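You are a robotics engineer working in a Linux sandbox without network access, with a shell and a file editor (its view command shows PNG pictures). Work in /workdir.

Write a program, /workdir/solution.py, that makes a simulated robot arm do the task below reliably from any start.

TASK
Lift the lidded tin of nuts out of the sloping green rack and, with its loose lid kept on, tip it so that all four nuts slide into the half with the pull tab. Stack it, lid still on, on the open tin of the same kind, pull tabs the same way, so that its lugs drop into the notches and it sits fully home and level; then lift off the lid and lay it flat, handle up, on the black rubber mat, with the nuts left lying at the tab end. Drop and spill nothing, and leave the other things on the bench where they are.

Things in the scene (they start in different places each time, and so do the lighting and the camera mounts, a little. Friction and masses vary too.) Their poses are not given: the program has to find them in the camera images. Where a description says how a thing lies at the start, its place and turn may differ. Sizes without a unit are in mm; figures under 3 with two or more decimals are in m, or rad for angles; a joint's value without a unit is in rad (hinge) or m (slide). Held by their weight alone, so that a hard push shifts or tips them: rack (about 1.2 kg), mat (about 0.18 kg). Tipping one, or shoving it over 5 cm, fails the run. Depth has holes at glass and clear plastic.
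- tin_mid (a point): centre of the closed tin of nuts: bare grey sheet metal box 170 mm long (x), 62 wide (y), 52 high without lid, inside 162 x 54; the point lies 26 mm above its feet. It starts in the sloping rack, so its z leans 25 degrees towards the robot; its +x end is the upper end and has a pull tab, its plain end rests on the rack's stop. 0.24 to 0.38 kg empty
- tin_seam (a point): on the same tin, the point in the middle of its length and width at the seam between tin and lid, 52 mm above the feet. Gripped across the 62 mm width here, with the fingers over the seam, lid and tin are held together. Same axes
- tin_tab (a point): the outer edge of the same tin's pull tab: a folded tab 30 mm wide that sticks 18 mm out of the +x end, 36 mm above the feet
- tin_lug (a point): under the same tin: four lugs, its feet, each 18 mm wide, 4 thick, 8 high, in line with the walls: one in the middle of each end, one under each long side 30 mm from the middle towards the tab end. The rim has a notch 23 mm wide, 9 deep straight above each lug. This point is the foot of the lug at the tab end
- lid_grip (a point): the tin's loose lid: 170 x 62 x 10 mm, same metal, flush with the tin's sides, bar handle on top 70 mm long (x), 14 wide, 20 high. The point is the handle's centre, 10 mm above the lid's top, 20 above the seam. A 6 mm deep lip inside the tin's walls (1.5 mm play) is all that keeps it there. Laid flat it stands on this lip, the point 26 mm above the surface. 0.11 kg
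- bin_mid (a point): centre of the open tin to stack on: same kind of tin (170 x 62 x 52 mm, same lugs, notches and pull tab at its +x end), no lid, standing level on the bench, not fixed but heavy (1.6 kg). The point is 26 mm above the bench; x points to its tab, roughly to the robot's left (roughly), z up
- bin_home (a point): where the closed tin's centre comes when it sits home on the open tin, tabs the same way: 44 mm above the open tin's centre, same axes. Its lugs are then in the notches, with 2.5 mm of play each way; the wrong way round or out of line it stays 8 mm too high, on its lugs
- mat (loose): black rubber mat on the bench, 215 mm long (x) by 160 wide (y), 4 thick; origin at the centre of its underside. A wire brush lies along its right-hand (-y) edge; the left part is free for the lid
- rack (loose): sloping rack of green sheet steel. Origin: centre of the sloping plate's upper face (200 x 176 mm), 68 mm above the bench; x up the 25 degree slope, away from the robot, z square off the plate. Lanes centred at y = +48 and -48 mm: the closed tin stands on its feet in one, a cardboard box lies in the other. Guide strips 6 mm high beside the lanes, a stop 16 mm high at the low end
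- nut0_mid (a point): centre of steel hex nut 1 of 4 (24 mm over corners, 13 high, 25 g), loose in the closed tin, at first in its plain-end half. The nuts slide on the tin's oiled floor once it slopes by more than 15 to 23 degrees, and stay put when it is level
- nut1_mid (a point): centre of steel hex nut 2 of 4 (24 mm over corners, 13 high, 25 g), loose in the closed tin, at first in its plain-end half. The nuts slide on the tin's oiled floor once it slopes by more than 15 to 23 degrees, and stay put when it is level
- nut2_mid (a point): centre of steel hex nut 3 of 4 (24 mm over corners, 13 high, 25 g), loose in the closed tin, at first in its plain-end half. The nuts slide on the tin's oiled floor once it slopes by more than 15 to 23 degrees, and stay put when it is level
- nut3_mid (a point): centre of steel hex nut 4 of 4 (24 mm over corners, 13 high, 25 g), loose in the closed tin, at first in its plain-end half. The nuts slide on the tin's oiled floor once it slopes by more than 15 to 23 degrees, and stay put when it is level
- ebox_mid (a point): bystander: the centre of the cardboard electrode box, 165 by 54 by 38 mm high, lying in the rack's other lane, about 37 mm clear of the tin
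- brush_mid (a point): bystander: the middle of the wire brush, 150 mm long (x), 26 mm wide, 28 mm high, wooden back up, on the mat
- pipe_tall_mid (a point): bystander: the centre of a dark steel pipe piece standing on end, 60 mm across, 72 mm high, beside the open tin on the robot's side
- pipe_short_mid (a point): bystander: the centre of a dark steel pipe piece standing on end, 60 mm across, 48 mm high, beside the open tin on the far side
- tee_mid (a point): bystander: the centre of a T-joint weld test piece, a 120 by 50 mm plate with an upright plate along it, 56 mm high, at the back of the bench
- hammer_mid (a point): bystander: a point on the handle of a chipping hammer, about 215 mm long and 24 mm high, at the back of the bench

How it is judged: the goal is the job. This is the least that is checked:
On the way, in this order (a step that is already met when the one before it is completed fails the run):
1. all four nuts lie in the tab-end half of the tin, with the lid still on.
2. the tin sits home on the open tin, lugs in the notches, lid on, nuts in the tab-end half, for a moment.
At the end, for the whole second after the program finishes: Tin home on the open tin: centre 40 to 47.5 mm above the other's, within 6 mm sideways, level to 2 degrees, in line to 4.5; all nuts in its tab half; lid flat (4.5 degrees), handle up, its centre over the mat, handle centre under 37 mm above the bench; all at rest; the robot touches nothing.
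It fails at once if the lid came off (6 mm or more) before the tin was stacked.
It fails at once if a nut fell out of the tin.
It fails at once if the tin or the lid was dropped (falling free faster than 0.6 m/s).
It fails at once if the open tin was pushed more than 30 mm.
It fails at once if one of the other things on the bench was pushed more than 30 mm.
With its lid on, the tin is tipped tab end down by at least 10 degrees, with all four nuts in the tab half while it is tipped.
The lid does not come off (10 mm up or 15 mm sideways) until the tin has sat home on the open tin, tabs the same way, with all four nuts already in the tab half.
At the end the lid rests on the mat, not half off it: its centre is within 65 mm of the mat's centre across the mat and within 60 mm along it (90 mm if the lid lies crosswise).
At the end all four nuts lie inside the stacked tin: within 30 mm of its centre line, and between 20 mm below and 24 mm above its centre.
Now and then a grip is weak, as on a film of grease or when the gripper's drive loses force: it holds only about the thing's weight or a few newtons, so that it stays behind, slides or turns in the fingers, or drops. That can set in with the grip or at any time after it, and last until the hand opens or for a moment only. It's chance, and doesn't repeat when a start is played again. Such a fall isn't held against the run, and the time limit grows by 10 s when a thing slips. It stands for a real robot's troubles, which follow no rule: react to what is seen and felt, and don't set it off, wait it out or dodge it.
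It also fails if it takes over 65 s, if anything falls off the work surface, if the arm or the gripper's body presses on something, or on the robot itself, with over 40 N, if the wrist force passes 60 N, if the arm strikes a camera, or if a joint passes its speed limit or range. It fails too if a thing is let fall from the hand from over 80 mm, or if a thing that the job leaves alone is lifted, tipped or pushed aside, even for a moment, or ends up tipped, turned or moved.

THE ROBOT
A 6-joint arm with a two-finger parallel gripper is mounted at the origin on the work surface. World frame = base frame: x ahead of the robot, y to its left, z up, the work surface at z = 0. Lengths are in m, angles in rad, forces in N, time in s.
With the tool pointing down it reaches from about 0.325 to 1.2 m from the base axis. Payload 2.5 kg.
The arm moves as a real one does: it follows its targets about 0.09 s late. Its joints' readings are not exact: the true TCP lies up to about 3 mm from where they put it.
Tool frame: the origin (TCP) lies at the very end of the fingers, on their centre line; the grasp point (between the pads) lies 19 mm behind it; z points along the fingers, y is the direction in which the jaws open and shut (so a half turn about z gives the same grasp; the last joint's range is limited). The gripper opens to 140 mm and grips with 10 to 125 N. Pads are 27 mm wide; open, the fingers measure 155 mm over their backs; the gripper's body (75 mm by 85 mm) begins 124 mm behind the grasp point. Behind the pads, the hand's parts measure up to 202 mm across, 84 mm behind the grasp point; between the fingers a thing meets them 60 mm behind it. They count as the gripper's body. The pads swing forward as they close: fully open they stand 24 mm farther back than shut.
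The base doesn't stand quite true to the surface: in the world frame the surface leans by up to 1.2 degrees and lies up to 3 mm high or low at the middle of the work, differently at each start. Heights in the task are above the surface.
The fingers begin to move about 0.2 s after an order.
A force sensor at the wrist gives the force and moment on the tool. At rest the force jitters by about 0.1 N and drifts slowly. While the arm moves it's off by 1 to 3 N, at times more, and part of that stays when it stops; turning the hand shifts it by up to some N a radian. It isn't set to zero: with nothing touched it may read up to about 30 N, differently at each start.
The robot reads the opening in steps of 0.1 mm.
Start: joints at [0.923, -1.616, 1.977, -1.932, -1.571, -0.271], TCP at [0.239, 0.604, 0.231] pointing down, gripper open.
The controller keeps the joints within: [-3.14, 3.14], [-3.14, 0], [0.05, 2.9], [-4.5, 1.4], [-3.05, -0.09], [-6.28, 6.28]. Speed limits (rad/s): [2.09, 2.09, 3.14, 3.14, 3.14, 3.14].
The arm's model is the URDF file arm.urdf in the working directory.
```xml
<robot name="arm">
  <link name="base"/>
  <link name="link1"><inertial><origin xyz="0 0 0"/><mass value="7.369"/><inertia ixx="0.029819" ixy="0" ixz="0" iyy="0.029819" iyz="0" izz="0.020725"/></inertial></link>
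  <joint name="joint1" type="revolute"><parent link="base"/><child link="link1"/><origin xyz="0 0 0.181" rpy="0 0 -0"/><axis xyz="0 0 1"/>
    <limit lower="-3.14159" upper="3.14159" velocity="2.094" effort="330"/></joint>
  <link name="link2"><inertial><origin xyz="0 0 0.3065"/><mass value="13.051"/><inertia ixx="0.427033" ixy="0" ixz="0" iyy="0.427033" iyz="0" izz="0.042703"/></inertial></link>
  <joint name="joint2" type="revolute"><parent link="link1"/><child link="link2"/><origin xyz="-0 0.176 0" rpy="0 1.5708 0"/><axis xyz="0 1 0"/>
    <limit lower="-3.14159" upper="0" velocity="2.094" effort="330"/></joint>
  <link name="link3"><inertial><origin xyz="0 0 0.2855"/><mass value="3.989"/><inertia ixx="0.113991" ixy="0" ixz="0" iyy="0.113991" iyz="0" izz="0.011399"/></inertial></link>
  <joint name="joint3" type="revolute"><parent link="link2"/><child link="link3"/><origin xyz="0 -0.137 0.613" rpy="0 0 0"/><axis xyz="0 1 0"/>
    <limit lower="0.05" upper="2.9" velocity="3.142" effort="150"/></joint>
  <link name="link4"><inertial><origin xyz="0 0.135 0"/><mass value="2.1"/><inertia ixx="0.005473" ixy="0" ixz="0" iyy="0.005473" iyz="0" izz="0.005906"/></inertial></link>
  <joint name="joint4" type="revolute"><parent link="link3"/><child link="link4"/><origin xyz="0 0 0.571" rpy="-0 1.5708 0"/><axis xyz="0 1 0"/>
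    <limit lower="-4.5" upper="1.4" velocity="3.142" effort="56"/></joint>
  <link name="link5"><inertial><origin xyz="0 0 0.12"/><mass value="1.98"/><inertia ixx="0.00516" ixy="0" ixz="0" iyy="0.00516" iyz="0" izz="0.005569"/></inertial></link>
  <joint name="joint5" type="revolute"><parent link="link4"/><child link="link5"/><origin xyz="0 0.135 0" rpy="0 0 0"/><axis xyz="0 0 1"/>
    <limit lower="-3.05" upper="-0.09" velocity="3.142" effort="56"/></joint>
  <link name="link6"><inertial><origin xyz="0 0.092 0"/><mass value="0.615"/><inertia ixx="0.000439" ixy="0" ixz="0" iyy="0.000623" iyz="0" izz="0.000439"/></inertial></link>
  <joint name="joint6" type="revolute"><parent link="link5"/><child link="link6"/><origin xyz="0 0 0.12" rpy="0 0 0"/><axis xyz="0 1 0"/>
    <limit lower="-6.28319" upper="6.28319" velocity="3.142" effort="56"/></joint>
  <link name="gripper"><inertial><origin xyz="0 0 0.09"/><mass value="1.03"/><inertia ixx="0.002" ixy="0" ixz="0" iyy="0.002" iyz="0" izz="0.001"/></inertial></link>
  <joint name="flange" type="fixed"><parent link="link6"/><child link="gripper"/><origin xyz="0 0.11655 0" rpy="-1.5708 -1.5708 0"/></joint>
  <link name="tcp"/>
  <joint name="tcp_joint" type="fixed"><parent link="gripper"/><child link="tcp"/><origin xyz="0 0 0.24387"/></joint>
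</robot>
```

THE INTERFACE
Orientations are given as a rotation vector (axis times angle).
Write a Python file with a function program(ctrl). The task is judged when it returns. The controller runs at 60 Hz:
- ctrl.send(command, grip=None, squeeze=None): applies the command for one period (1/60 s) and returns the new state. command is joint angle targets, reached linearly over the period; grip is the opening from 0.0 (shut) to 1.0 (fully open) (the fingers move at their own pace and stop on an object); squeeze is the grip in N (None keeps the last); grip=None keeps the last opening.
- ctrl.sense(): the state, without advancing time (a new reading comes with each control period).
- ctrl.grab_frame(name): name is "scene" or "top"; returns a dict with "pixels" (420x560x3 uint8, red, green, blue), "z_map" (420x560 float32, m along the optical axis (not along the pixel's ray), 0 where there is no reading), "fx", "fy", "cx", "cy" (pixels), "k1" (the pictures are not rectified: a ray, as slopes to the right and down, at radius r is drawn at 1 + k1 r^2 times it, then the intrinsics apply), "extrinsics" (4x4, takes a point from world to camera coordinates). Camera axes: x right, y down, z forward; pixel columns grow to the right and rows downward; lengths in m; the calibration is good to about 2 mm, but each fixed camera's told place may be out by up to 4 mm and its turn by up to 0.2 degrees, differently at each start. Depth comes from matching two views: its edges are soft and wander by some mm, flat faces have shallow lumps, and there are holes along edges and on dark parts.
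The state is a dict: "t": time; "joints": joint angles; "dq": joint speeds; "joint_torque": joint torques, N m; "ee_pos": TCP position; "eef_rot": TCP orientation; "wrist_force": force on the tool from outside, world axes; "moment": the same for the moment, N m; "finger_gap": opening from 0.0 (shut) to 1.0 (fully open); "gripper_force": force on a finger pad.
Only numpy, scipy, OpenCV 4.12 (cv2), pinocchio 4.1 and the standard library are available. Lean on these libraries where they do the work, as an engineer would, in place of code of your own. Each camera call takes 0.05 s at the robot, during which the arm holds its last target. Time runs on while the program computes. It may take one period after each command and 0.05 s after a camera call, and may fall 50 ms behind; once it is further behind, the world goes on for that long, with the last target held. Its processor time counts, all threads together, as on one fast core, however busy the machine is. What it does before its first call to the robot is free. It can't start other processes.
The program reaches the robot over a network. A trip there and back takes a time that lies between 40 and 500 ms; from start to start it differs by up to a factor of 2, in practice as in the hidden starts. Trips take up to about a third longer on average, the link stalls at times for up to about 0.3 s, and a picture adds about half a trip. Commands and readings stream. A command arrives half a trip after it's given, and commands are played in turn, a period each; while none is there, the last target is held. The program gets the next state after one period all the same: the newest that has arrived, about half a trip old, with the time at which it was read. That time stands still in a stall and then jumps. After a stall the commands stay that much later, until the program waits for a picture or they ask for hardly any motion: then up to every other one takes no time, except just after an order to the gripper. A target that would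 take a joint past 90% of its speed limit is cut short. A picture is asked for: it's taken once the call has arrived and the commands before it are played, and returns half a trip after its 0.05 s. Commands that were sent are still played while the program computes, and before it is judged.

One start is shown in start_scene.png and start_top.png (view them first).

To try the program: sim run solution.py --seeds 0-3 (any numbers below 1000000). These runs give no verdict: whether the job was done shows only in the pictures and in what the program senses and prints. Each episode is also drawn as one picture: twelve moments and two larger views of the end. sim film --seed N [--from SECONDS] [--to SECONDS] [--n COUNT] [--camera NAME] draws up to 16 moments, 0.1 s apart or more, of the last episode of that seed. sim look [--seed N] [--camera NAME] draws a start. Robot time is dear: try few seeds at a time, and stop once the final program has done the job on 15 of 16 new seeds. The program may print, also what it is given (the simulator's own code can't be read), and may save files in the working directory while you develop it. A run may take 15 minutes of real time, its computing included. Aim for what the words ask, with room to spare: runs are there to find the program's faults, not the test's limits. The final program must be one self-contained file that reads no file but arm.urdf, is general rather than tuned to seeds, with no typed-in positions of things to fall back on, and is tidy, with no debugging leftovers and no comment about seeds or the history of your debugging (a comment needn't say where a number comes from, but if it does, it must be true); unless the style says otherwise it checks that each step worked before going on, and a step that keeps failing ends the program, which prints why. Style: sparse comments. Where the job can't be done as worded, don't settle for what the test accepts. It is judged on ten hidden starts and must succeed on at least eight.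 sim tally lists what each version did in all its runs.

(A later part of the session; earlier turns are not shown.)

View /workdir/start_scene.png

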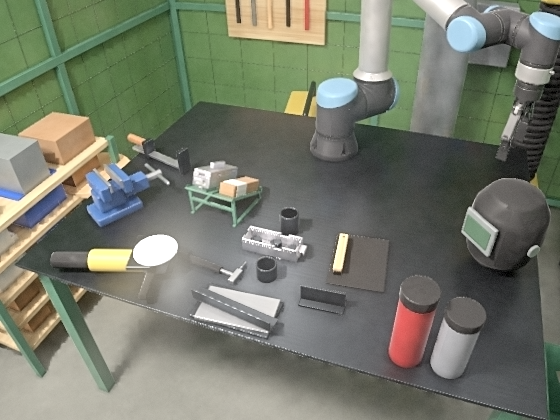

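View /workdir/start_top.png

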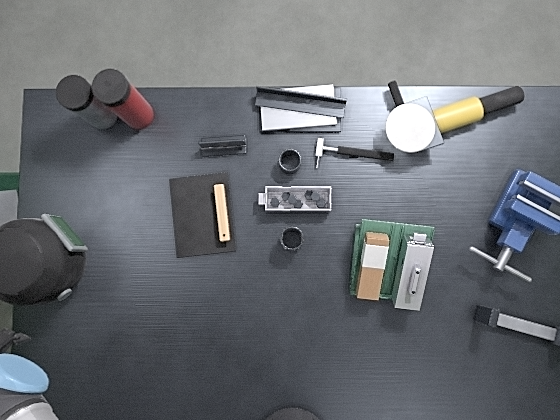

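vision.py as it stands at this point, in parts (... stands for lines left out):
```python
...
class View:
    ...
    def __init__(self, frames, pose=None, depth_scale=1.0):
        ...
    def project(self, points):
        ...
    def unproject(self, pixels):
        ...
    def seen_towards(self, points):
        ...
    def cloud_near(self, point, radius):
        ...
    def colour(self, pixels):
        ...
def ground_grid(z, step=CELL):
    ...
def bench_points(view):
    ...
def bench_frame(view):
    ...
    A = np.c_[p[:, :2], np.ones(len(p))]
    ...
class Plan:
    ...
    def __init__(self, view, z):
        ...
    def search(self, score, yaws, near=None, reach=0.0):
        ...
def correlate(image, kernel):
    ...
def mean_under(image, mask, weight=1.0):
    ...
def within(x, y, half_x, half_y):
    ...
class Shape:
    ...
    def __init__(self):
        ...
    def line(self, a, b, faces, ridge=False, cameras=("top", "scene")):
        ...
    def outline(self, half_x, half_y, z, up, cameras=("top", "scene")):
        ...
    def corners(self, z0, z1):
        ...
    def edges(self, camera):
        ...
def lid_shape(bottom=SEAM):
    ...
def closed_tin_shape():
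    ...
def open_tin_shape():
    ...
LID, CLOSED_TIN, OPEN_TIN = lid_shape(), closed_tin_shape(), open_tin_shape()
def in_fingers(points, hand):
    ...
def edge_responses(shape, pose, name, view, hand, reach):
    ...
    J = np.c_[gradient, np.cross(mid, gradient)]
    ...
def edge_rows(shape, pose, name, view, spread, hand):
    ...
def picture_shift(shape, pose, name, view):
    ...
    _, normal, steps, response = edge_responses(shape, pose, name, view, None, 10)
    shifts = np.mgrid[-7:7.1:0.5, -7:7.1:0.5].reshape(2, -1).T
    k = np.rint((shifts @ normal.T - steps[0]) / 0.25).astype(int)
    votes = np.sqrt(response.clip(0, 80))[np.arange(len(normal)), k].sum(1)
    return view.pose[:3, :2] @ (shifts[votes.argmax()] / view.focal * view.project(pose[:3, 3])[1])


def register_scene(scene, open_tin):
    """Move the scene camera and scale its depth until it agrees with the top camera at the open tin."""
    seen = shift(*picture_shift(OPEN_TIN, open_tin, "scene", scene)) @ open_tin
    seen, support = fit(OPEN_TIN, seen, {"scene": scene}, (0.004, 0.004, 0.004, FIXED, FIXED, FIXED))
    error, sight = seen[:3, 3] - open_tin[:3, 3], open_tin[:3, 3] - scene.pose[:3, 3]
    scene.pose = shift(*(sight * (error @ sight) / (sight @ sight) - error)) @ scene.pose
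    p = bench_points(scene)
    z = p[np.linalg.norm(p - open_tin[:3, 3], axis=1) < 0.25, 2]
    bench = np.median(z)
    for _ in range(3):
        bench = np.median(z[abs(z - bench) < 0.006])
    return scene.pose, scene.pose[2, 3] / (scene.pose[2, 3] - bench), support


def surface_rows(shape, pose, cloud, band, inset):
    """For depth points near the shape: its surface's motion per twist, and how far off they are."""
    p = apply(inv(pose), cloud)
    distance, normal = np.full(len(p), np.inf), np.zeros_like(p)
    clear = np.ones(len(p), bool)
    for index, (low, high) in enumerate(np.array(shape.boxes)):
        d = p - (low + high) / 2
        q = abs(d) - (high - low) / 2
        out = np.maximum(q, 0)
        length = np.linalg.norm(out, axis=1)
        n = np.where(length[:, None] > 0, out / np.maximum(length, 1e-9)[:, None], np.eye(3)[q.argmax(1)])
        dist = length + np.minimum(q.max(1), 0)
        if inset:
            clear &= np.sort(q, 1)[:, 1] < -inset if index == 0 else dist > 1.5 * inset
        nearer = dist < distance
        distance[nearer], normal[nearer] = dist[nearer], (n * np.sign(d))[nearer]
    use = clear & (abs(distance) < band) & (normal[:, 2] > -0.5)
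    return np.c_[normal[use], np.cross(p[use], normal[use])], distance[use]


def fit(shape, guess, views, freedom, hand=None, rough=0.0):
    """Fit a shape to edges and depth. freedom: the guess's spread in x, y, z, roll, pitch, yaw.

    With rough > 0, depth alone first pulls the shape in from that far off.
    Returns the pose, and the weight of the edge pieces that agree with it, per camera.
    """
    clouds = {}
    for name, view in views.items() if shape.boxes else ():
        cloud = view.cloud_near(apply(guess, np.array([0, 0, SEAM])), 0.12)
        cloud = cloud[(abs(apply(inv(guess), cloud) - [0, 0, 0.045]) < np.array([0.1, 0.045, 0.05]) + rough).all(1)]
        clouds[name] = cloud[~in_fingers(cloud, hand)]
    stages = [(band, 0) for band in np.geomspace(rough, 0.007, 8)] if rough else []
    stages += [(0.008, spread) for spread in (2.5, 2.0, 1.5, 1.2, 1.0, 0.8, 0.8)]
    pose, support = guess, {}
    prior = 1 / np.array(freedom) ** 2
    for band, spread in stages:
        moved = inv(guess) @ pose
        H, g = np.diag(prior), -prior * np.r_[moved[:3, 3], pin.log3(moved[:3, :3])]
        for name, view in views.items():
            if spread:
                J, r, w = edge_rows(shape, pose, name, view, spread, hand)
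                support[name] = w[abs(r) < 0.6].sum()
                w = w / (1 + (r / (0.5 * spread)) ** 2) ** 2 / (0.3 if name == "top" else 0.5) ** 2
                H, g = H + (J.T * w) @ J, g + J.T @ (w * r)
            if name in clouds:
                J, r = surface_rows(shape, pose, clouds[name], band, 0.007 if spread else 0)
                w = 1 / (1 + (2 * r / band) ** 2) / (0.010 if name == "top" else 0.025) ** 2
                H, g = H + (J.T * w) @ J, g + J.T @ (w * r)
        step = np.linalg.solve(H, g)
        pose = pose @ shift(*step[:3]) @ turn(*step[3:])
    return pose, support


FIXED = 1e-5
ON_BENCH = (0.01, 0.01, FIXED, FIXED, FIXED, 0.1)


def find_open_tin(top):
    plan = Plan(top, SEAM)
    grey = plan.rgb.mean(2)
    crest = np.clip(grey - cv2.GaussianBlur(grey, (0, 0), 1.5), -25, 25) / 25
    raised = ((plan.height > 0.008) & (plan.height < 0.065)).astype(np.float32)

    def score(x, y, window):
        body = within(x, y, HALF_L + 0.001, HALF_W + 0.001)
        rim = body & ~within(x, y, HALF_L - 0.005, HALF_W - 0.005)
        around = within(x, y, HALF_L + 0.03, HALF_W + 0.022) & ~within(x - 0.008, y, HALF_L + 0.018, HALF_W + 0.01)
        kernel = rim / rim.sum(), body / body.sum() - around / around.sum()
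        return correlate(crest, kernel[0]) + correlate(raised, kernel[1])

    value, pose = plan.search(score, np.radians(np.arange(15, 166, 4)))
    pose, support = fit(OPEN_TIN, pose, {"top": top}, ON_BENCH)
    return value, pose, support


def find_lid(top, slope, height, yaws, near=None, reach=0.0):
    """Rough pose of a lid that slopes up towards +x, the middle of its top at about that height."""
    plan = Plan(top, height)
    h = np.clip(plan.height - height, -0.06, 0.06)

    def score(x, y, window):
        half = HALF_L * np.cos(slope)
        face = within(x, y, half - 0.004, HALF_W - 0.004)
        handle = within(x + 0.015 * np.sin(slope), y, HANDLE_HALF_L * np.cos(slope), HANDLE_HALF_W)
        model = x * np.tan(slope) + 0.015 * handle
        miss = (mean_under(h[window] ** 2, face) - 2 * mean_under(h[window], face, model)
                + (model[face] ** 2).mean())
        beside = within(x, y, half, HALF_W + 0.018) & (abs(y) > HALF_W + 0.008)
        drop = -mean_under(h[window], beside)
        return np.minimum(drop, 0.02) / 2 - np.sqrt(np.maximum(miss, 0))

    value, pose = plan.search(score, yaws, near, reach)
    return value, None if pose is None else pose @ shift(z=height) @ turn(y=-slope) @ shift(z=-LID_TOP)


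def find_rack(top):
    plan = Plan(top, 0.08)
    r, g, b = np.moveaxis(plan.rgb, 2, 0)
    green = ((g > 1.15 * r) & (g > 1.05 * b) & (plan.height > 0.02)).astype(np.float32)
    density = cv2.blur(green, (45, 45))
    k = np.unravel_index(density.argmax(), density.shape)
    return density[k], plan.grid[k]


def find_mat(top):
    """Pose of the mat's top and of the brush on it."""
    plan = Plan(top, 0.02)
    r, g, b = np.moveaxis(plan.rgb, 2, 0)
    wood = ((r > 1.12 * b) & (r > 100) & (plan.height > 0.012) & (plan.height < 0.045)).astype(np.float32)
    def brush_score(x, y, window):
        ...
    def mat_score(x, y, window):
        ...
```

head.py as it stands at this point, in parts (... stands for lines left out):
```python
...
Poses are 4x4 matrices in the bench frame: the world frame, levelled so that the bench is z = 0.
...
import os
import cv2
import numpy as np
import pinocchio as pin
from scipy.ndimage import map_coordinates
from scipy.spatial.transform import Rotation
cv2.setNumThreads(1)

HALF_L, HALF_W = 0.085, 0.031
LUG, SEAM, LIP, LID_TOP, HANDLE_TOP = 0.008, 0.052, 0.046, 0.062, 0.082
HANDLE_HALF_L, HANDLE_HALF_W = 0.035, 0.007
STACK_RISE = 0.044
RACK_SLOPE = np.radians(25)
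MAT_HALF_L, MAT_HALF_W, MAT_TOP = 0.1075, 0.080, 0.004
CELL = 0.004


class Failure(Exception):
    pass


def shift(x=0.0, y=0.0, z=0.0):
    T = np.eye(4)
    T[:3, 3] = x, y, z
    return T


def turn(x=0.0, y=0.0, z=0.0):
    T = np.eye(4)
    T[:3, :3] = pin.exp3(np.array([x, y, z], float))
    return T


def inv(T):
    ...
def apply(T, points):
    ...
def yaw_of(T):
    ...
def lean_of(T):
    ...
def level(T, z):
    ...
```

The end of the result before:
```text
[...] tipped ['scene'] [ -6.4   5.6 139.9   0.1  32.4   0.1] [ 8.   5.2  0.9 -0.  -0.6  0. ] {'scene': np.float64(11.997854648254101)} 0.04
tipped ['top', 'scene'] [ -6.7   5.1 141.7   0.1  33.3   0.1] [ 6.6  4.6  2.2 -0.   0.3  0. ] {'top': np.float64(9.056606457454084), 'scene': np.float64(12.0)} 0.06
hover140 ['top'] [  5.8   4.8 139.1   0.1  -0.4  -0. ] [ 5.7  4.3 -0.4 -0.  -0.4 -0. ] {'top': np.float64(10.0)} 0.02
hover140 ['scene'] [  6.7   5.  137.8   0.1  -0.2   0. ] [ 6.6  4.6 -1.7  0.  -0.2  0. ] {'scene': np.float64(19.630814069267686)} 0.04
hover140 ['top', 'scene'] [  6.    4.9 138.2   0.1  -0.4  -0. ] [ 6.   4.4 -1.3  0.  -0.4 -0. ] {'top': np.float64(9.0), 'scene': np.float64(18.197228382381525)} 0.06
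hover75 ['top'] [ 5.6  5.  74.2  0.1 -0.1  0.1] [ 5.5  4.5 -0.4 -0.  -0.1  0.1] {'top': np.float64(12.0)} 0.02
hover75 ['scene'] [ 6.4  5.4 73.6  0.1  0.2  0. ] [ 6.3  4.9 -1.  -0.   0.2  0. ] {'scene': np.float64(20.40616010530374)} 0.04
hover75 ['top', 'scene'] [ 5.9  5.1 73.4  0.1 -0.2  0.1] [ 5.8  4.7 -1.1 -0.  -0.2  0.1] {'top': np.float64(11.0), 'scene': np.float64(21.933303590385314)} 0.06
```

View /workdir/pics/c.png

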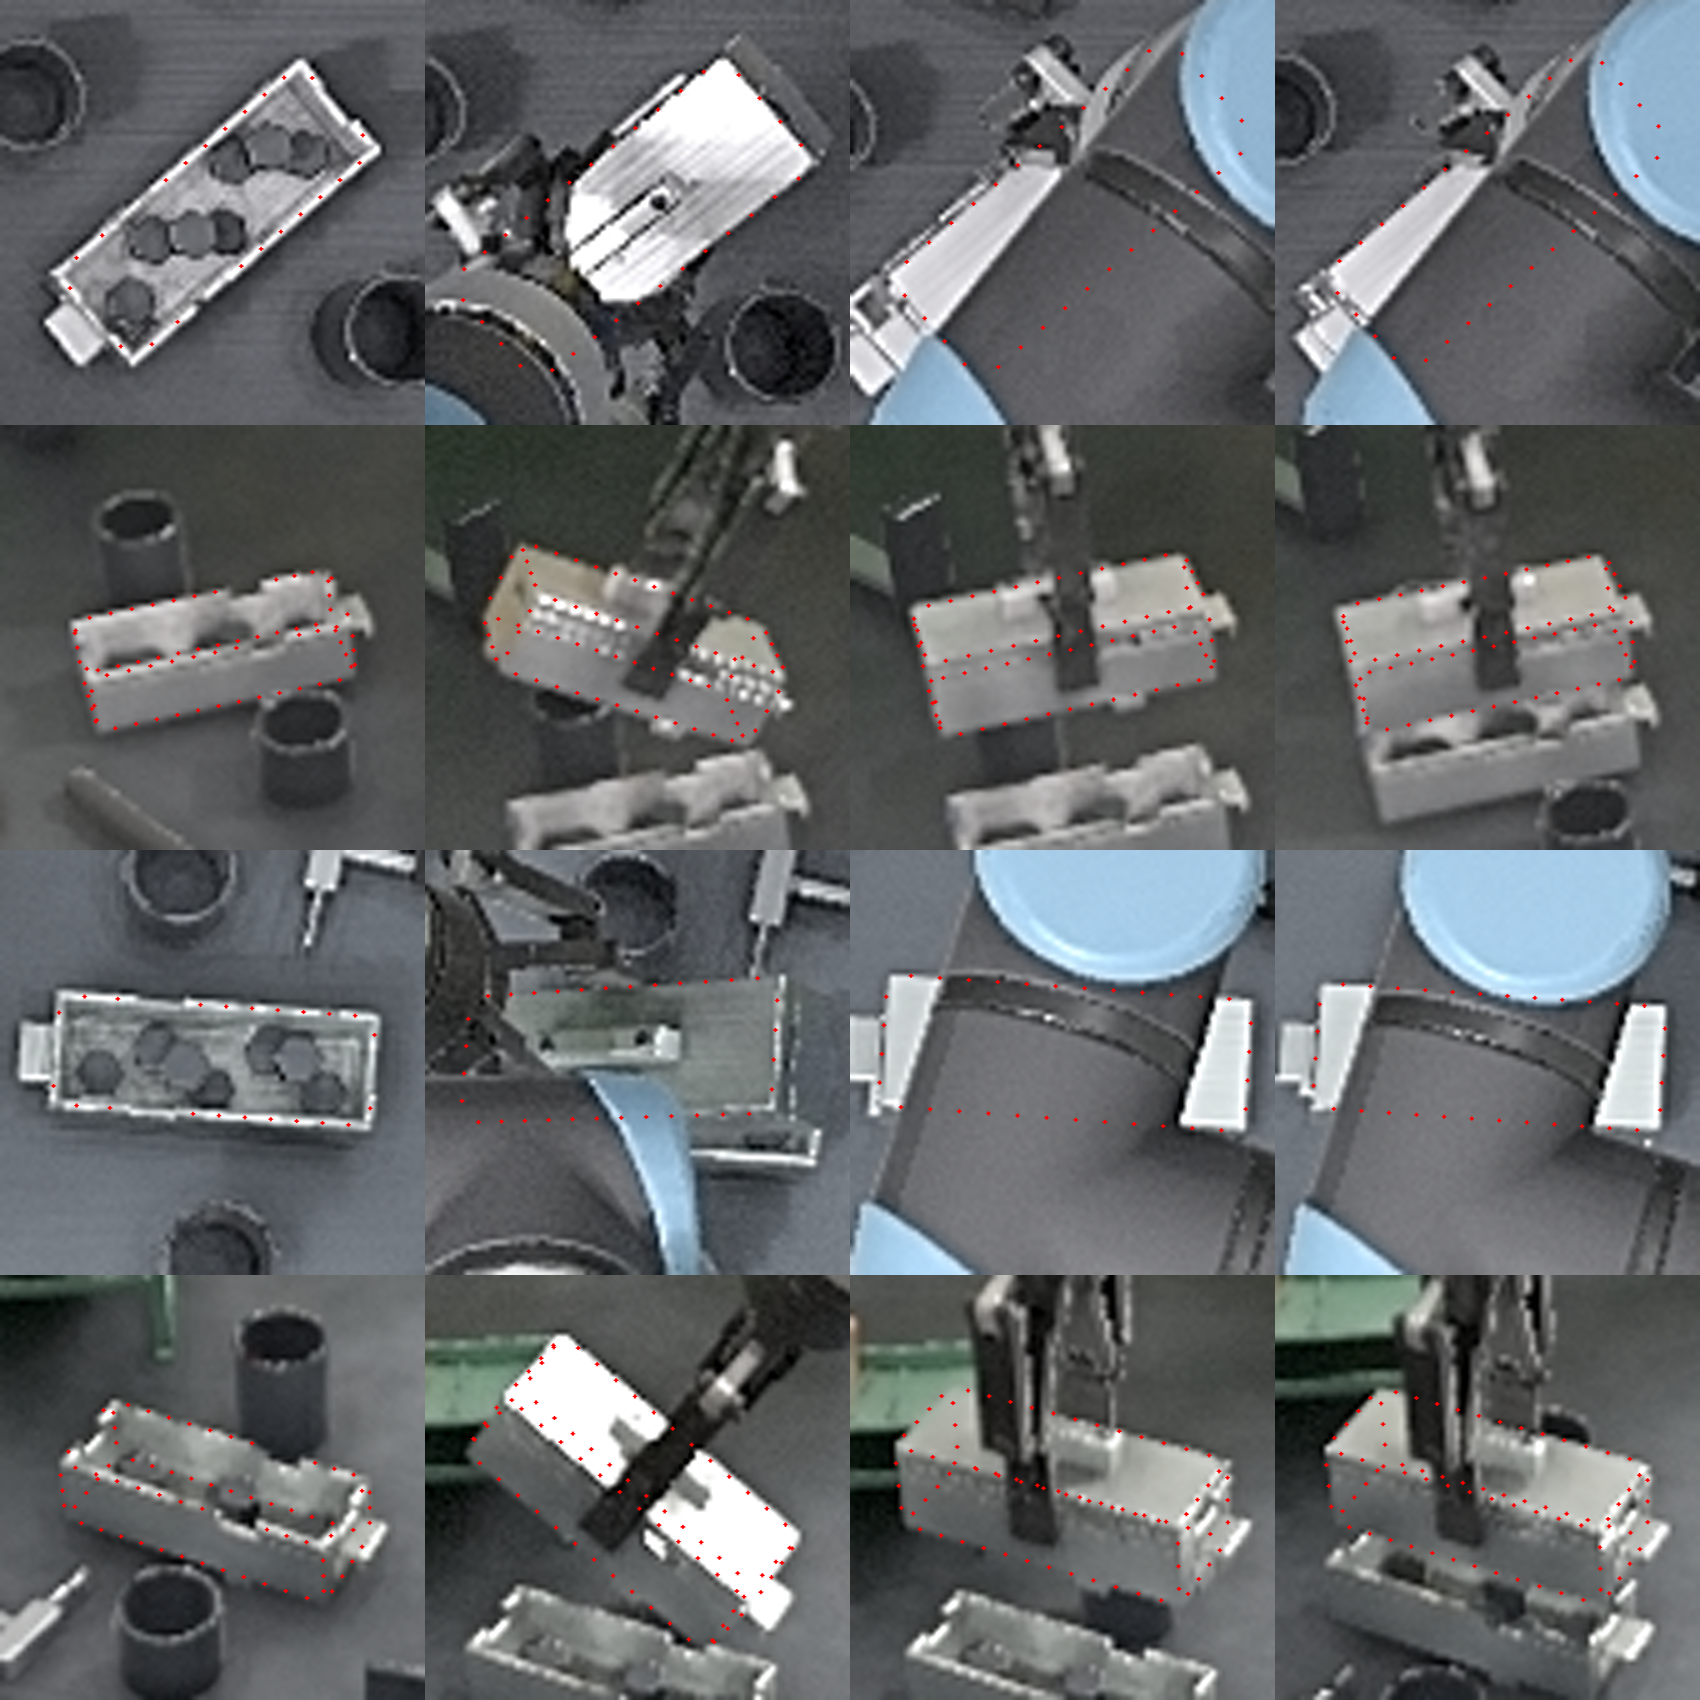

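```bash
cd /workdir; python - <<'E'
s=open("vision.py").read()
a=s.index("FIXED = 1e-5")
s=s[:a]+'''def register_scene(scene, open_tin):
    """Pose and depth scale that make the scene camera agree with the top camera at the open tin."""
    seen = shift(*picture_shift(OPEN_TIN, open_tin, "scene", scene)) @ open_tin
    seen, _ = fit(OPEN_TIN, seen, {"scene": scene}, (0.004, 0.004, 0.004, FIXED, FIXED, FIXED))
    error, sight = seen[:3, 3] - open_tin[:3, 3], open_tin[:3, 3] - scene.pose[:3, 3]
    scene.pose = shift(*(sight * (error @ sight) / (sight @ sight) - error)) @ scene.pose
    p = bench_points(scene)
    z = p[np.linalg.norm(p - open_tin[:3, 3], axis=1) < 0.25, 2]
    bench = np.median(z)
    for _ in range(3):
        bench = np.median(z[abs(z - bench) < 0.006])
    return scene.pose, scene.pose[2, 3] / (scene.pose[2, 3] - bench)


def fit_rim(top, guess):
    pose, support = fit(OPEN_TIN, guess, {"top": top}, (0.01, 0.01, FIXED, FIXED, FIXED, 0.1))
    return pose if support["top"] > 10 else None


def find_open_tin(top):
    plan = Plan(top, SEAM)
    grey = plan.rgb.mean(2)
    crest = np.clip(grey - cv2.GaussianBlur(grey, (0, 0), 1.5), -25, 25) / 25
    raised = ((plan.height > 0.008) & (plan.height < 0.065)).astype(np.float32)

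    def score(x, y, window):
        body = within(x, y, HALF_L + 0.001, HALF_W + 0.001)
        rim = body & ~within(x, y, HALF_L - 0.005, HALF_W - 0.005)
        around = (within(x, y, HALF_L + 0.03, HALF_W + 0.022)
                  & ~within(x - 0.008, y, HALF_L + 0.018, HALF_W + 0.01))
        return mean_under(crest[window], rim) + correlate(raised[window], body / body.sum() - around / around.sum())

    value, pose = plan.search(score, np.radians(np.arange(15, 166, 4)))
    return fit_rim(top, pose) if value > 0.9 else None


def match_lid(top, slope, height, yaws, near=None, reach=0.0):
    """Score and rough pose of a lid that slopes up towards +x, the middle of its top at that height."""
    plan = Plan(top, height)
    h = np.clip(plan.height - height, -0.06, 0.06)

    def score(x, y, window):
        half = HALF_L * np.cos(slope)
        face = within(x, y, half - 0.004, HALF_W - 0.004)
        handle = within(x + 0.015 * np.sin(slope), y, HANDLE_HALF_L * np.cos(slope), HANDLE_HALF_W)
        model = x * np.tan(slope) + 0.015 * handle
        miss = (mean_under(h[window] ** 2, face) - 2 * mean_under(h[window], face, model)
                + (model[face] ** 2).mean())
        beside = within(x, y, half, HALF_W + 0.018) & (abs(y) > HALF_W + 0.008)
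        return np.minimum(-mean_under(h[window], beside), 0.02) / 2 - np.sqrt(np.maximum(miss, 0))

    value, pose = plan.search(score, yaws, near, reach)
    return value, None if pose is None else pose @ shift(z=height) @ turn(y=-slope) @ shift(z=-LID_TOP)


def find_tin_in_rack(top):
    plan = Plan(top, 0.08)
    r, g, b = np.moveaxis(plan.rgb, 2, 0)
    green = cv2.blur(((g > 1.15 * r) & (g > 1.05 * b) & (plan.height > 0.02)).astype(np.float32), (45, 45))
    rack = plan.grid[np.unravel_index(green.argmax(), green.shape)]
    value, pose = match_lid(top, RACK_SLOPE, RACKED_LID_HEIGHT, np.radians(np.arange(-60, 61, 5)), rack, 0.12)
    if value < -0.002:
        return None
    for rough in (0.012, 0.0):
        pose, support = fit(CLOSED_TIN, pose, {"top": top}, (0.01, 0.01, 0.01, 0.003, 0.005, 0.1), rough=rough)
        pose = level(pose, pose[2, 3]) @ turn(y=-RACK_SLOPE)
    return pose if support["top"] > 8 else None


def find_flat_lid(views, shape, heights, near, reach):
    """Pose of a lid that lies about level near a point, its top at one of the heights."""
    yaws = np.radians(np.arange(0, 180, 9))
    value, pose = max((match_lid(views["top"], 0.0, z, yaws, near, reach) for z in heights), key=lambda m: m[0])
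    if value < -0.006:
        return None
    pose, support = fit(shape, pose, views, (0.01, 0.01, 0.01, 0.1, 0.1, 0.15), rough=0.015)
    return pose if support["top"] > 8 else None


def tab_forward(top, tin):
    """The tin's pose, turned round if need be so that x points to the tab."""
    patch = np.array([(0.095, y, 0.036) for y in np.linspace(-0.008, 0.008, 5)])
    both = tin, tin @ turn(z=np.pi)
    misses = [np.median(abs(apply(inv(T), top.seen_towards(apply(T, patch))[0])[:, 2] - 0.036)) for T in both]
    return both[np.argmin(misses)]


def find_mat(top):
    """Pose of the mat's top, found by the brush that lies along its edge."""
    plan = Plan(top, 0.02)
    r, _, b = np.moveaxis(plan.rgb, 2, 0)
    low = (plan.height > 0.012) & (plan.height < 0.045)
    wood = (low * (0.5 * (r > 100) + 0.5 * (r > 1.08 * b))).astype(np.float32)

    def brush_score(x, y, window):
        back = within(x, y, 0.075, 0.013)
        around = within(x, y, 0.095, 0.03) & ~back
        return correlate(wood[window], back / back.sum() - around / around.sum())

    value, brush = plan.search(brush_score, np.radians(np.arange(-60, 61, 5)))
    if value < 0.4:
        return None
    plan = Plan(top, MAT_TOP)
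    raised = np.clip(plan.height / MAT_TOP - 0.5, -1, 1) * (abs(plan.height) < 0.012)
    rubber = (raised - 2 * np.log(plan.rgb[..., 2].clip(5, 255))).astype(np.float32)

    def mat_score(x, y, window):
        inside = within(x, y, MAT_HALF_L, MAT_HALF_W)
        border = inside & ~within(x, y, MAT_HALF_L - 0.012, MAT_HALF_W - 0.012)
        outside = within(x, y, MAT_HALF_L + 0.012, MAT_HALF_W + 0.012) & ~inside
        return correlate(rubber[window], border / border.sum() - outside / outside.sum())

    _, mat = plan.search(mat_score, yaw_of(brush) + np.radians(np.arange(-12, 13, 2)),
                         (brush @ shift(y=MAT_HALF_W - 0.025))[:3, 3], 0.035)
    return mat @ shift(z=MAT_TOP)


'''
a=s.index("def register_scene"); b=s.index("def surface_rows"); s=s[:a]+s[b:]
open("vision.py","w").write(s)
h=open("head.py").read()
h=h.replace("MAT_HALF_L, MAT","RACKED_LID_HEIGHT = 0.119\nMAT_HALF_L, MAT",1).replace("CELL = 0.004\n",'''CELL = 0.004
FIXED = 1e-5

DT = 1 / 60
STROKE = 0.140
TIN_SQUEEZE, LID_SQUEEZE = 70.0, 40.0
TIN_OPENING, LID_OPENING = 0.090, 0.040
FINGERTIP_HEIGHT = 0.025  # above the tin's feet, which puts the pads over the seam
CARRY_HEIGHT = 0.165      # of the tin's feet: clear of the rack and its box
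TRAVEL_HEIGHT = 0.32      # of the empty hand
NUT_MOMENT = 0.025 * 9.81 * 0.115  # of one nut sliding from end to end
UP = np.array([0.0, 0.0, 1.0])
''').replace('''class Failure(Exception):
    pass
''','''class Failure(Exception):
    """The job cannot go on."""


class Retry(Exception):
    """A step went wrong; the thing has to be let go, found and taken again."""
''')
open("head.py","w").write(h)
E
cat > arm.py <<'E'
# ---------------------------------------------------------------- arm

def ease(u):
    return u ** 3 * (10 - 15 * u + 6 * u * u)


class Arm:
    def __init__(self, ctrl, model, bench):
        self.ctrl, self.model, self.data = ctrl, model, model.createData()
        self.tcp = model.getFrameId("tcp")
        self.base = inv(bench)
        self.state = ctrl.sense()
        self.q = np.array(self.state["joints"])
        self.last_step = np.zeros(6)
        self.held_width = None

    def fk(self, q):
        pin.framesForwardKinematics(self.model, self.data, q)
        return self.base @ self.data.oMf[self.tcp].homogeneous

    def ik(self, pose, q):
        for _ in range(60):
            e = inv(self.fk(q)) @ pose
            e = np.r_[e[:3, 3], pin.log3(e[:3, :3])]
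            if abs(e).max() < 1e-6:
                if (q > self.model.lowerPositionLimit + 0.02).all() and (q < self.model.upperPositionLimit - 0.02).all():
                    return q
                break
            J = pin.computeFrameJacobian(self.model, self.data, q, self.tcp)
            dq = np.linalg.solve(J.T @ J + 1e-6 * np.eye(6), J.T @ e)
            q = q + dq * min(1, 0.3 / abs(dq).max())
        raise Failure(f"the arm cannot reach {pose[:3, 3].round(3)}")

    @property
    def target(self):
        return self.fk(self.q)

    @property
    def actual(self):
        return self.fk(np.array(self.state["joints"]))

    @property
    def gap(self):
        return self.state["finger_gap"] * STROKE

    @property
    def force(self):
        return self.base[:3, :3] @ self.state["wrist_force"]

    @property
    def moment(self):
        """In the tool's axes."""
        return pin.exp3(np.array(self.state["eef_rot"])).T @ self.state["moment"]

    def send(self, q, opening=None, squeeze=None):
        self.q, self.last_step = q, q - self.q
        self.state = self.ctrl.send(q, None if opening is None else opening / STROKE, squeeze)
        if self.held_width and self.gap < self.held_width - 0.007:
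            self.held_width = None
            self.brake()
            raise Retry("it slipped out of the fingers")

    def brake(self):
        step = self.last_step
        for share in np.linspace(1, 0, 2 + int(abs(step).max() / DT / 0.1))[1:]:
            self.send(self.q + share * step)

    def wait(self, seconds):
        for _ in range(round(seconds / DT)):
            self.send(self.q)

    def settle(self):
        for _ in range(60):
            self.send(self.q)
            if abs(self.state["dq"]).max() < 0.006 and abs(self.state["joints"] - self.q).max() < 0.004:
                return

    def feel(self, seconds=0.15):
        """Mean force and moment at rest."""
        self.settle()
        readings = []
        for _ in range(round(seconds / DT)):
            self.send(self.q)
            readings.append((self.force, self.moment))
        return np.mean(readings, 0)

    def follow(self, path, seconds, limit):
        """Run along a path of evenly spaced joint vectors; give up if the force changes by over limit."""
        steepest = (abs(np.diff(path, axis=0)) * (len(path) - 1) / self.model.velocityLimit).max()
        n = int(max(seconds, 1.875 * steepest / 0.7) / DT) + 1
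        before = self.force
        for q in CubicSpline(np.linspace(0, 1, len(path)), path)(ease(np.arange(1, n + 1) / n)):
            self.send(q)
            if np.linalg.norm(self.force - before) > limit:
                self.brake()
                raise Retry("the hand met something on its way")

    def move(self, pose, accel=1.2, spin=3.0, limit=30.0):
        """Straight move, at no more than these accelerations."""
        start = self.target
        travel, rotation = pose[:3, 3] - start[:3, 3], pin.log3(start[:3, :3].T @ pose[:3, :3])
        path = [self.q]
        for s in np.linspace(0, 1, 13)[1:]:
            path.append(self.ik(shift(*s * travel) @ start @ turn(*s * rotation), path[-1]))
        seconds = np.sqrt(5.77 * max(np.linalg.norm(travel) / accel, np.linalg.norm(rotation) / spin))
        self.follow(np.array(path), max(seconds, 0.2), limit)

    def swing(self, pose):
        """Move in joint space with an empty hand."""
        q = self.q.copy()
        here = self.target
        q[0] += np.arctan2(pose[1, 3], pose[0, 3]) - np.arctan2(here[1, 3], here[0, 3])
        q = self.ik(pose, q)
        q[5] = (q[5] + np.pi + 0.6) % (2 * np.pi) - np.pi - 0.6
        self.follow(np.linspace(self.q, q, 4), 1.0, 30.0)

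    def touch(self, direction, distance, speed, threshold, zero=None):
        """Creep until the force against the move reaches threshold. Returns the hand's pose there, or None."""
        zero = self.feel()[0] if zero is None else zero
        start, gone = self.target, 0.0
        for _ in range(int((distance / speed + 1.5) / DT)):
            reached = (self.actual[:3, 3] - start[:3, 3]) @ direction
            if (zero - self.force) @ direction > threshold:
                return shift(*direction * reached) @ start
            if reached > distance - 0.0007 and gone >= distance:
                break
            # Staying just ahead of the readings keeps the force low when the link stalls.
            gone = min(gone + speed * DT, distance, max(gone, reached + 0.001 + 0.16 * speed))
            self.send(self.ik(shift(*direction * gone) @ start, self.q))
        return None

    def open(self, opening):
        self.held_width = None
        self.send(self.q, opening)
        for _ in range(70):
            if abs(self.gap - opening) < 0.002:
                return
            self.send(self.q)

    def close_on(self, width, squeeze):
        """Close slowly; when one finger touches early, step aside so that the thing is not shoved."""
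        start, moment = self.target, self.feel(0.1)[1]
        opening, aside, wanted = self.gap, 0.0, None
        for _ in range(150):
            opening -= (0.08 if opening > width + 0.02 else 0.028) * DT
            push = self.moment[0] - moment[0]
            if wanted is None and abs(push) > 0.15:
                wanted = -np.sign(push) * np.clip((self.gap - width) / 2, 0, 0.012)
            aside += np.clip((wanted or 0.0) - aside, -0.04 * DT, 0.04 * DT)
            self.send(self.ik(start @ shift(y=aside), self.q), opening if opening > width - 0.006 else 0.0, squeeze)
            if self.state["gripper_force"] > 0.8 * squeeze or opening < width - 0.028:
                break
        self.send(self.q, 0.0)
        self.wait(0.1)
        if abs(self.gap - width) > 0.005:
            raise Retry(f"the fingers closed to {self.gap * 1000:.0f} mm instead of {width * 1000:.0f}")
        if self.state["gripper_force"] < 0.5 * squeeze:
            raise Retry("the gripper has too little force")
        self.held_width = width


E
cat > job.py <<'E'
# ---------------------------------------------------------------- the job

HAND_DOWN = turn(x=np.pi)
TIN_GRIP = shift(z=FINGERTIP_HEIGHT) @ HAND_DOWN
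LOOKOUT = shift(0.2, 0.48, TRAVEL_HEIGHT) @ turn(z=1.0) @ HAND_DOWN  # keeps the arm out of the top view
SEARCH = [(0, 0), (1, 0), (-1, 0), (0, 1), (0, -1), (1, 1), (-1, -1), (1, -1), (-1, 1)]


class Job:
    def __init__(self, ctrl, model):
        self.ctrl = ctrl
        self.cameras = {"top": (None, 1.0), "scene": (None, 1.0)}
        views = self.look(3)
        top, scene = views["top"], views["scene"]
        bench = bench_frame(top)
        top.pose, scene.pose = inv(bench) @ top.pose, inv(bench) @ scene.pose
        self.cameras = {"top": (top.pose, 1.0), "scene": (scene.pose, 1.0)}
        # The camera's height is less sure than the bench's, so the arm takes only part of what it measures.
        middle = apply(bench, np.array([0.55, 0.0, 0.0]))[2]
        self.arm = Arm(ctrl, model, shift(z=-0.6 * middle) @ bench)
        self.open_tin = self.find("the open tin", find_open_tin, top)
        self.tin = self.find("the tin in the rack", find_tin_in_rack, top)
        self.mat = self.find("the mat", find_mat, top)
        self.cameras["scene"] = register_scene(scene, self.open_tin)
        self.grip = TIN_GRIP
        self.tipped = False

    def look(self, count=2, names=("top", "scene")):
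        return {name: View([self.ctrl.grab_frame(name) for _ in range(count)], *self.cameras[name])
                for name in names}

    def find(self, what, finder, top):
        for _ in range(3):
            pose = finder(top)
            if pose is not None:
                return pose
            top = self.look(3, ("top",))["top"]
        raise Failure(f"cannot find {what}")

    @property
    def home(self):
        return self.open_tin @ shift(z=STACK_RISE)

    def rise(self, height):
        here = self.arm.target
        if here[2, 3] < height:
            self.arm.move(shift(z=height - here[2, 3]) @ here, accel=2.5)

    def look_from_aside(self):
        self.rise(TRAVEL_HEIGHT - 0.1)
        self.arm.swing(LOOKOUT)
        self.arm.settle()
        return self.look()

    def reach_over(self, pose, opening):
        self.arm.send(self.arm.q, opening)
        if np.linalg.norm(self.arm.target[:2, 3] - pose[:2, 3]) > 0.04:
            self.rise(TRAVEL_HEIGHT)
            self.arm.swing(pose @ shift(z=-max(0.11, 0.2 - pose[2, 3])))
        self.arm.move(pose @ shift(z=-0.05), accel=2.0)
        self.arm.open(opening)

    def see_held(self, shape):
        """Measure how the thing lies in the hand, as the cameras see it here."""
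        self.arm.settle()
        hand = self.arm.target
        for _ in range(2):
            views = self.look()
            pose, support = fit(shape, hand @ inv(self.grip), views, (0.01, 0.006, 0.01, 0.003, 0.15, 0.003),
                                hand, rough=0.025)
            if sum(support.values()) > 7:
                self.grip = inv(pose) @ hand
                print("held", support, d(inv(self.open_tin) @ pose), d(self.grip))  # DEV
                return pose
        raise Retry("the cameras do not show it in the hand")

    def take_tin(self):
        arm = self.arm
        self.grip = TIN_GRIP
        self.reach_over(self.tin @ self.grip, TIN_OPENING)
        arm.move(self.tin @ self.grip, accel=0.5, limit=12.0)
        empty = arm.feel()[0]
        arm.close_on(2 * HALF_W, TIN_SQUEEZE)
        self.tin = arm.target @ inv(self.grip)
        print("aside", d(self.tin), arm.force - empty)  # DEV
        # A short first lift: if the tin stays behind, the lid has not yet left it.
        arm.move(self.tin @ shift(x=0.001, z=0.004) @ self.grip)
        weight = (empty - arm.feel()[0])[2]
        print("weight", weight)  # DEV
        if weight < 2.8:
            arm.move(self.tin @ self.grip)
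            raise Retry("the tin stayed behind")
        arm.move(self.tin @ shift(x=0.003, z=0.028) @ self.grip)

    def carry_tin(self):
        self.arm.move(level(self.tin, CARRY_HEIGHT) @ self.grip)
        self.arm.move(level(self.open_tin, CARRY_HEIGHT) @ self.grip, accel=1.0)
        self.arm.move(level(self.open_tin, 0.115) @ self.grip)

    def tip_tin(self):
        arm = self.arm
        upright, before = arm.target, arm.feel(0.2)[1]
        moved = 0.0
        for angle in (33, 40, 45):
            arm.move(shift(z=(angle - 33) * 0.001) @ upright @ turn(y=-np.radians(angle)), spin=2.2)
            arm.wait(0.6)
            arm.move(upright, spin=2.8)
            earlier, moved = moved, (before - arm.feel(0.2)[1])[1] / NUT_MOMENT
            print("nuts", moved)  # DEV
            if moved > 3.5 or (moved > 2.5 and moved - earlier < 0.3) or self.tipped:
                self.tipped = True
                return
        raise Failure("the wrist does not feel the nuts slide")

    def seat_tin(self):
        arm = self.arm
        arm.move(level(self.open_tin, 0.085) @ self.grip)
        self.see_held(CLOSED_TIN)
        for i, j in SEARCH:
            spot = self.home @ shift(0.003 * i, 0.003 * j)
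            arm.move(spot @ shift(z=LUG + 0.005) @ self.grip)
            contact = arm.touch(-UP, LUG + 0.011, 0.012, 4.0)
            if contact is None:
                raise Retry("the tin met nothing on its way down")
            high = (contact @ inv(self.grip))[2, 3] - STACK_RISE
            print("contact", i, j, high)  # DEV
            if high < LUG / 2:
                arm.move(contact)
                return
            arm.move(shift(z=0.004) @ contact)
        raise Retry("the lugs do not find the notches")

    def let_go(self, opening, lift):
        self.arm.settle()
        self.arm.open(opening)
        self.arm.move(self.arm.target @ shift(z=-lift), accel=1.5)

    def is_home(self, tin):
        off = inv(self.home) @ tin
        return (abs(off[:2, 3]).max() < 0.0045 and abs(off[2, 3]) < 0.004
                and lean_of(off) < np.radians(2.5) and abs(yaw_of(off)) < np.radians(3.5))

    def stack_tin(self):
        self.take_tin()
        self.carry_tin()
        self.tip_tin()
        self.seat_tin()
        self.let_go(TIN_OPENING - 0.005, 0.085)
        self.arm.send(self.arm.q, LID_OPENING)
        self.arm.settle()
        tin, support = fit(CLOSED_TIN, self.home, self.look(), (0.005, 0.005, 0.005, 0.01, 0.03, 0.02),
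                           self.arm.target, rough=0.012)
        print("stacked", d(inv(self.home) @ tin), support)  # DEV
        if sum(support.values()) < 7 or not self.is_home(tin):
            raise Retry("the tin does not sit home")
        self.lid = level(self.arm.target @ HAND_DOWN, STACK_RISE)

    def take_lid(self):
        arm = self.arm
        above = self.lid @ shift(z=LID_TOP + 0.008) @ HAND_DOWN
        self.reach_over(above, LID_OPENING)
        arm.move(above, limit=15.0)
        contact = arm.touch(above[:3, 2], 0.02, 0.015, 3.0)
        if contact is None:
            raise Retry("the fingertips did not find the lid")
        print("lid touch", d(inv(self.lid) @ contact))  # DEV
        arm.move(contact @ shift(z=-0.004))
        self.grip = shift(z=LID_TOP + 0.003) @ HAND_DOWN
        arm.close_on(2 * HANDLE_HALF_W, LID_SQUEEZE)
        arm.move(arm.target @ shift(z=-0.025), accel=0.5, limit=12.0)

    def lay_lid(self):
        arm = self.arm
        spot = self.mat @ shift(y=0.02, z=-LIP)
        if np.cos(yaw_of(arm.target) - yaw_of(spot)) < -0.8:
            spot = spot @ turn(z=np.pi)
        height = CARRY_HEIGHT - LIP
        arm.move(level(arm.target @ inv(self.grip), height) @ self.grip)
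        arm.move(level(spot, height) @ self.grip)
        arm.move(spot @ shift(z=0.04) @ self.grip)
        self.see_held(LID)
        arm.move(spot @ shift(z=0.008) @ self.grip)
        contact = arm.touch(-UP, 0.02, 0.012, 3.0)
        if contact is None:
            raise Retry("the lid met nothing on its way down")
        print("lid contact", d(inv(spot) @ contact @ inv(self.grip)))  # DEV
        arm.move(contact)
        self.let_go(LID_OPENING, 0.05)

    def run(self):
        self.stack_tin()
        self.take_lid()
        self.lay_lid()
        views = self.look_from_aside()
        lid = find_flat_lid(views, LID, [MAT_TOP + LID_TOP - LIP], self.mat[:3, 3], 0.1)
        print("end", d(inv(self.mat) @ lid), d(inv(self.home) @ fit_rim(views["top"], self.home)))  # DEV


def program(ctrl):
    model = pin.buildModelFromUrdf("arm.urdf")
    try:
        Job(ctrl, model).run()
    except Failure as why:
        print(f"Stopped: {why}.")
E
sed -i 's/^from scipy.ndimage.*/from scipy.interpolate import CubicSpline/; /^from scipy.spatial/d; /^import os$/,+1d' head.py
cat > dev_tail.py <<'E'

import pickle, os, traceback
from scipy.spatial.transform import Rotation
np.set_printoptions(suppress=True,linewidth=200,legacy="1.25",precision=3)
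def d(T): return np.r_[T[:3,3]*1e3,np.degrees(Rotation.from_matrix(T[:3,:3]).as_euler('xyz'))].round(1)
class Rec:
    def __init__(s,c): s.c=c; s.log=[]; s.frames=[]; s.tag="init"; s.job=None; s.t0=0; s.hook=None
    def send(s,q,g=None,sq=None):
        if s.hook: g,sq=s.hook(s,g,sq)
        st=s.c.send(q,g,sq); s.log.append((s.tag,q,st)); return st
    def sense(s): return s.c.sense()
    def grab_frame(s,n):
        f=s.c.grab_frame(n); s.frames.append((s.tag,n,f,len(s.log))); return f
def wrap(name):
    f=getattr(Job,name)
    def g(self,*a,**k):
        self.ctrl.job=self; old=self.ctrl.tag; self.ctrl.tag=name; self.ctrl.t0=self.ctrl.sense()["t"]
        try: r=f(self,*a,**k)
        finally: self.ctrl.tag=old
        if name=="seat_tin" and PROBE: probe(self)
        return r
    setattr(Job,name,g)
def probe(j):
    a=j.arm; C=shift(z=.003)@a.target; a.move(C); res=[]; j.ctrl.tag="probe"
    for ax in (0,1):
        for s in (1,-1):
            c=a.touch(s*j.open_tin[:3,ax],.007,.007,2.); res.append(np.nan if c is None else (inv(j.home)@c@inv(j.grip))[ax,3]*1e3); a.move(C)
    print("probe",np.round(res,1),"centre",round((res[0]+res[1])/2,1),round((res[2]+res[3])/2,1)); j.probe=(res,j.grip.copy(),C)
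    a.move(shift(z=-.003)@C)
for n in "take_tin carry_tin tip_tin seat_tin let_go take_lid lay_lid look_from_aside".split(): wrap(n)
_program=program
def program(ctrl):
    r=Rec(ctrl); r.hook=HOOK
    try: _program(r)
    except Exception: traceback.print_exc()
    j=r.job; key=int(j.open_tin[0,3]*1e3) if j else 0; key=f"{key}_{int(j.mat[1,3]*1e3)}" if j else "none"
    print("key",key, [(l[0],round(l[2]["t"],1)) for i,l in enumerate(r.log) if i==0 or l[0]!=r.log[i-1][0]])
    pickle.dump((r.log,r.frames,{k:v for k,v in vars(j).items() if k not in("ctrl","arm")} if j else None,j.arm.base if j else None),open(f"data/r_{key}.pkl","wb"))
E
cat > build.sh <<'E'
cat head.py vision.py arm.py job.py > full.py
grep -v '# DEV$' full.py > solution.py
(cat full.py; echo "PROBE=${1:-0}; HOOK=None"; cat ${2:-/dev/null}; cat dev_tail.py) > dev.py
E
sh build.sh 1; sim run dev.py --seeds 2-5
```

```text
seed 2: ran (32.11 s, 0.63 s of it while the program computed)
  peaks (forces smoothed over 0.04 s; joint_speed as a share of its limit): {'wrist_N': 25.8, 'joint_speed': 0.69}
  printed:
    Traceback (most recent call last):
      File "/workdir/dev.py", line 883, in program
        try: _program(r)
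             ~~~~~~~~^^^
      File "/workdir/dev.py", line 846, in program
        Job(ctrl, model).run()
        ~~~~~~~~~~~~~~~~~~~~^^
      File "/workdir/dev.py", line 837, in run
        self.lay_lid()
        ~~~~~~~~~~~~^^
      File "/workdir/dev.py", line 867, in g
        try: r=f(self,*a,**k)
               ~^^^^^^^^^^^^^
      File "/workdir/dev.py", line 825, in lay_lid
        self.see_held(LID)
        ~~~~~~~~~~~~~^^^^^
      File "/workdir/dev.py", line 719, in see_held
        raise Retry("the cameras do not show it in the hand")
    program.Retry: the cameras do not show it in the hand
    aside [562.3 223.4  62.7   0.  -25.   10.1] [-1.978 -2.783  5.224]
    weight 4.545767602708718
    nuts 3.9487171852054725
    held {'top': 11.0, 'scene': 13.4961645659956} [-1.8 -3.3 82.4  0.  -0.4 -0. ] [  1.9   3.3  27.6 180.    0.4   0. ]
    contact 0 0 -0.001962453162887859
    probe [ 1.7 -3.1  2.6 -2.3] centre -0.7 0.2
    stacked [ 0.2  0.3 -1.5  0.1 -0.7 -0.4] {'top': 12.0, 'scene': 15.85655574681433}
    lid touch [ -0.    0.   60.6 180.   -0.    0. ]
    key 559_52 [('take_tin', 1.3), ('carry_tin', 6.8), ('tip_tin', 9.7), ('seat_tin', 13.4), ('init', 16.7), ('probe', 16.9), ('let_go', 21.1), ('probe', 22.2), ('take_lid', 22.9), ('lay_lid', 27.0)]
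seed 3: ran (37.69 s, 0.68 s of it while the program computed)
  peaks (forces smoothed over 0.04 s; joint_speed as a share of its limit): {'wrist_N': 25.71, 'joint_speed': 0.7}
  printed:
    aside [ 514.1 -209.7   62.2    0.   -25.    26.5] [-4.267 -2.349  6.043]
    weight 5.48584044334029
    nuts 4.091043953219459
    held {'top': 5.0, 'scene': 21.51787534123082} [-3.4 -1.3 83.2 -0.  -0.3  0. ] [   3.6    1.3   26.8 -180.     0.3   -0. ]
    contact 0 0 -0.000930241008200515
    probe [ 2.  -3.   3.  -1.9] centre -0.5 0.5
    stacked [-0.4 -0.2 -0.6  0.  -0.3  0.3] {'top': 4.0, 'scene': 18.250338708667755}
    lid touch [ -0.    0.   58.3 180.   -0.   -0. ]
    held {'top': 15.0, 'scene': 16.0} [108.8 345.8   0.1   0.    1.3 -47.3] [ -0.3   5.6  62.9 180.   -1.3   0.1]
    lid contact [-0.  -0.   1.4  0.  -0.   0. ]
    end [ -0.4  21.6 -46.5   1.8   0.7   0.3] [ 1.2 -1.1 -0.   0.   0.  -0. ]
    key 637_348 [('take_tin', 1.2), ('carry_tin', 8.2), ('tip_tin', 11.0), ('seat_tin', 14.6), ('init', 17.8), ('probe', 18.0), ('let_go', 22.2), ('probe', 23.3), ('take_lid', 23.9), ('lay_lid', 28.2), ('let_go', 33.1), ('look_from_aside', 34.1)]
seed 4: ran (29.14 s, 0.69 s of it while the program computed)
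  peaks (forces smoothed over 0.04 s; joint_speed as a share of its limit): {'wrist_N': 28.4, 'joint_speed': 0.69}
  printed:
    Traceback (most recent call last):
      File "/workdir/dev.py", line 883, in program
        try: _program(r)
             ~~~~~~~~^^^
      File "/workdir/dev.py", line 846, in program
        Job(ctrl, model).run()
        ~~~~~~~~~~~~~~~~~~~~^^
      File "/workdir/dev.py", line 836, in run
        self.take_lid()
        ~~~~~~~~~~~~~^^
      File "/workdir/dev.py", line 867, in g
        try: r=f(self,*a,**k)
               ~^^^^^^^^^^^^^
      File "/workdir/dev.py", line 814, in take_lid
        arm.move(arm.target @ shift(z=-0.025), accel=0.5, limit=12.0)
        ~~~~~~~~^^^^^^^^^^^^^^^^^^^^^^^^^^^^^^^^^^^^^^^^^^^^^^^^^^^^^
      File "/workdir/dev.py", line 589, in move
        self.follow(np.array(path), max(seconds, 0.2), limit)
        ~~~~~~~~~~~^^^^^^^^^^^^^^^^^^^^^^^^^^^^^^^^^^^^^^^^^^
      File "/workdir/dev.py", line 576, in follow
        self.send(q)
        ~~~~~~~~~^^^
      File "/workdir/dev.py", line 544, in send
        raise Retry("it slipped out of the fingers")
    program.Retry: it slipped out of the fingers
    aside [462.5 147.4  62.2   0.  -25.    2.3] [-4.067 -3.324  6.166]
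    weight 5.640699021800154
    nuts 3.9188496232625223
    held {'top': 12.0, 'scene': 15.61624373056804} [ 2.3  5.  82.2 -0.  -1.  -0. ] [  -1.8   -5.    27.8 -180.     1.     0. ]
    contact 0 0 -0.0008950560029815854
    probe [ 1.7 -2.8  2.1 -2.6] centre -0.5 -0.3
    stacked [ 0.3  0.3 -1.2 -0.1 -0.3 -0.6] {'top': 11.0, 'scene': 12.648080152714105}
    lid touch [  0.    0.   64.1 180.   -0.   -0. ]
    key 520_-59 [('take_tin', 1.4), ('carry_tin', 7.2), ('tip_tin', 10.4), ('seat_tin', 14.2), ('init', 17.5), ('probe', 17.7), ('let_go', 21.9), ('probe', 23.1), ('take_lid', 23.8)]
seed 5: ran (34.4 s, 0.73 s of it while the program computed)
  peaks (forces smoothed over 0.04 s; joint_speed as a share of its limit): {'wrist_N': 52.25, 'joint_speed': 0.69}
  printed:
    Traceback (most recent call last):
      File "/workdir/dev.py", line 883, in program
        try: _program(r)
             ~~~~~~~~^^^
      File "/workdir/dev.py", line 846, in program
        Job(ctrl, model).run()
        ~~~~~~~~~~~~~~~~~~~~^^
      File "/workdir/dev.py", line 837, in run
        self.lay_lid()
        ~~~~~~~~~~~~^^
      File "/workdir/dev.py", line 867, in g
        try: r=f(self,*a,**k)
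               ~^^^^^^^^^^^^^
      File "/workdir/dev.py", line 831, in lay_lid
        arm.move(contact)
        ~~~~~~~~^^^^^^^^^
      File "/workdir/dev.py", line 589, in move
        self.follow(np.array(path), max(seconds, 0.2), limit)
        ~~~~~~~~~~~^^^^^^^^^^^^^^^^^^^^^^^^^^^^^^^^^^^^^^^^^^
      File "/workdir/dev.py", line 579, in follow
        raise Retry("the hand met something on its way")
    program.Retry: the hand met something on its way
    aside [539.4 -55.5  62.6   0.  -25.    5.1] [-5.197 -0.247  7.735]
    weight 4.72088675104808
    nuts 4.004426561875115
    held {'top': 10.322717602849906, 'scene': 18.89968063415706} [ 0.2  0.1 83.6  0.  -0.2  0. ] [ -0.1  -0.1  26.4 180.    0.2  -0. ]
    contact 0 0 -0.00032743634430600077
    probe [ 1.7 -3.3  2.9 -2.1] centre -0.8 0.4
    stacked [ 0.2  0.   0.1 -0.   0.2  0.5] {'top': 12.0, 'scene': 13.92686861713441}
    lid touch [ -0.    0.   61.1 180.   -0.   -0. ]
    held {'top': 10.0, 'scene': 8.0} [-449.1 -153.7   -3.1   -0.    -0.2  -74.4] [   1.7   -0.9   66.1 -180.     0.2    0. ]
    lid contact [-0.  0. -1. -0. -0. -0.]
    key 498_-231 [('take_tin', 1.3), ('carry_tin', 7.8), ('tip_tin', 10.7), ('seat_tin', 14.4), ('init', 17.5), ('probe', 17.8), ('let_go', 21.9), ('probe', 23.0), ('take_lid', 23.7), ('lay_lid', 27.8)]
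seed 2 drawn, picture: /workdir/pics/film_12_2.png
seed 3 drawn, picture: /workdir/pics/film_12_3.png
seed 4 drawn, picture: /workdir/pics/film_12_4.png
seed 5 drawn, picture: /workdir/pics/film_12_5.png
4 run
```

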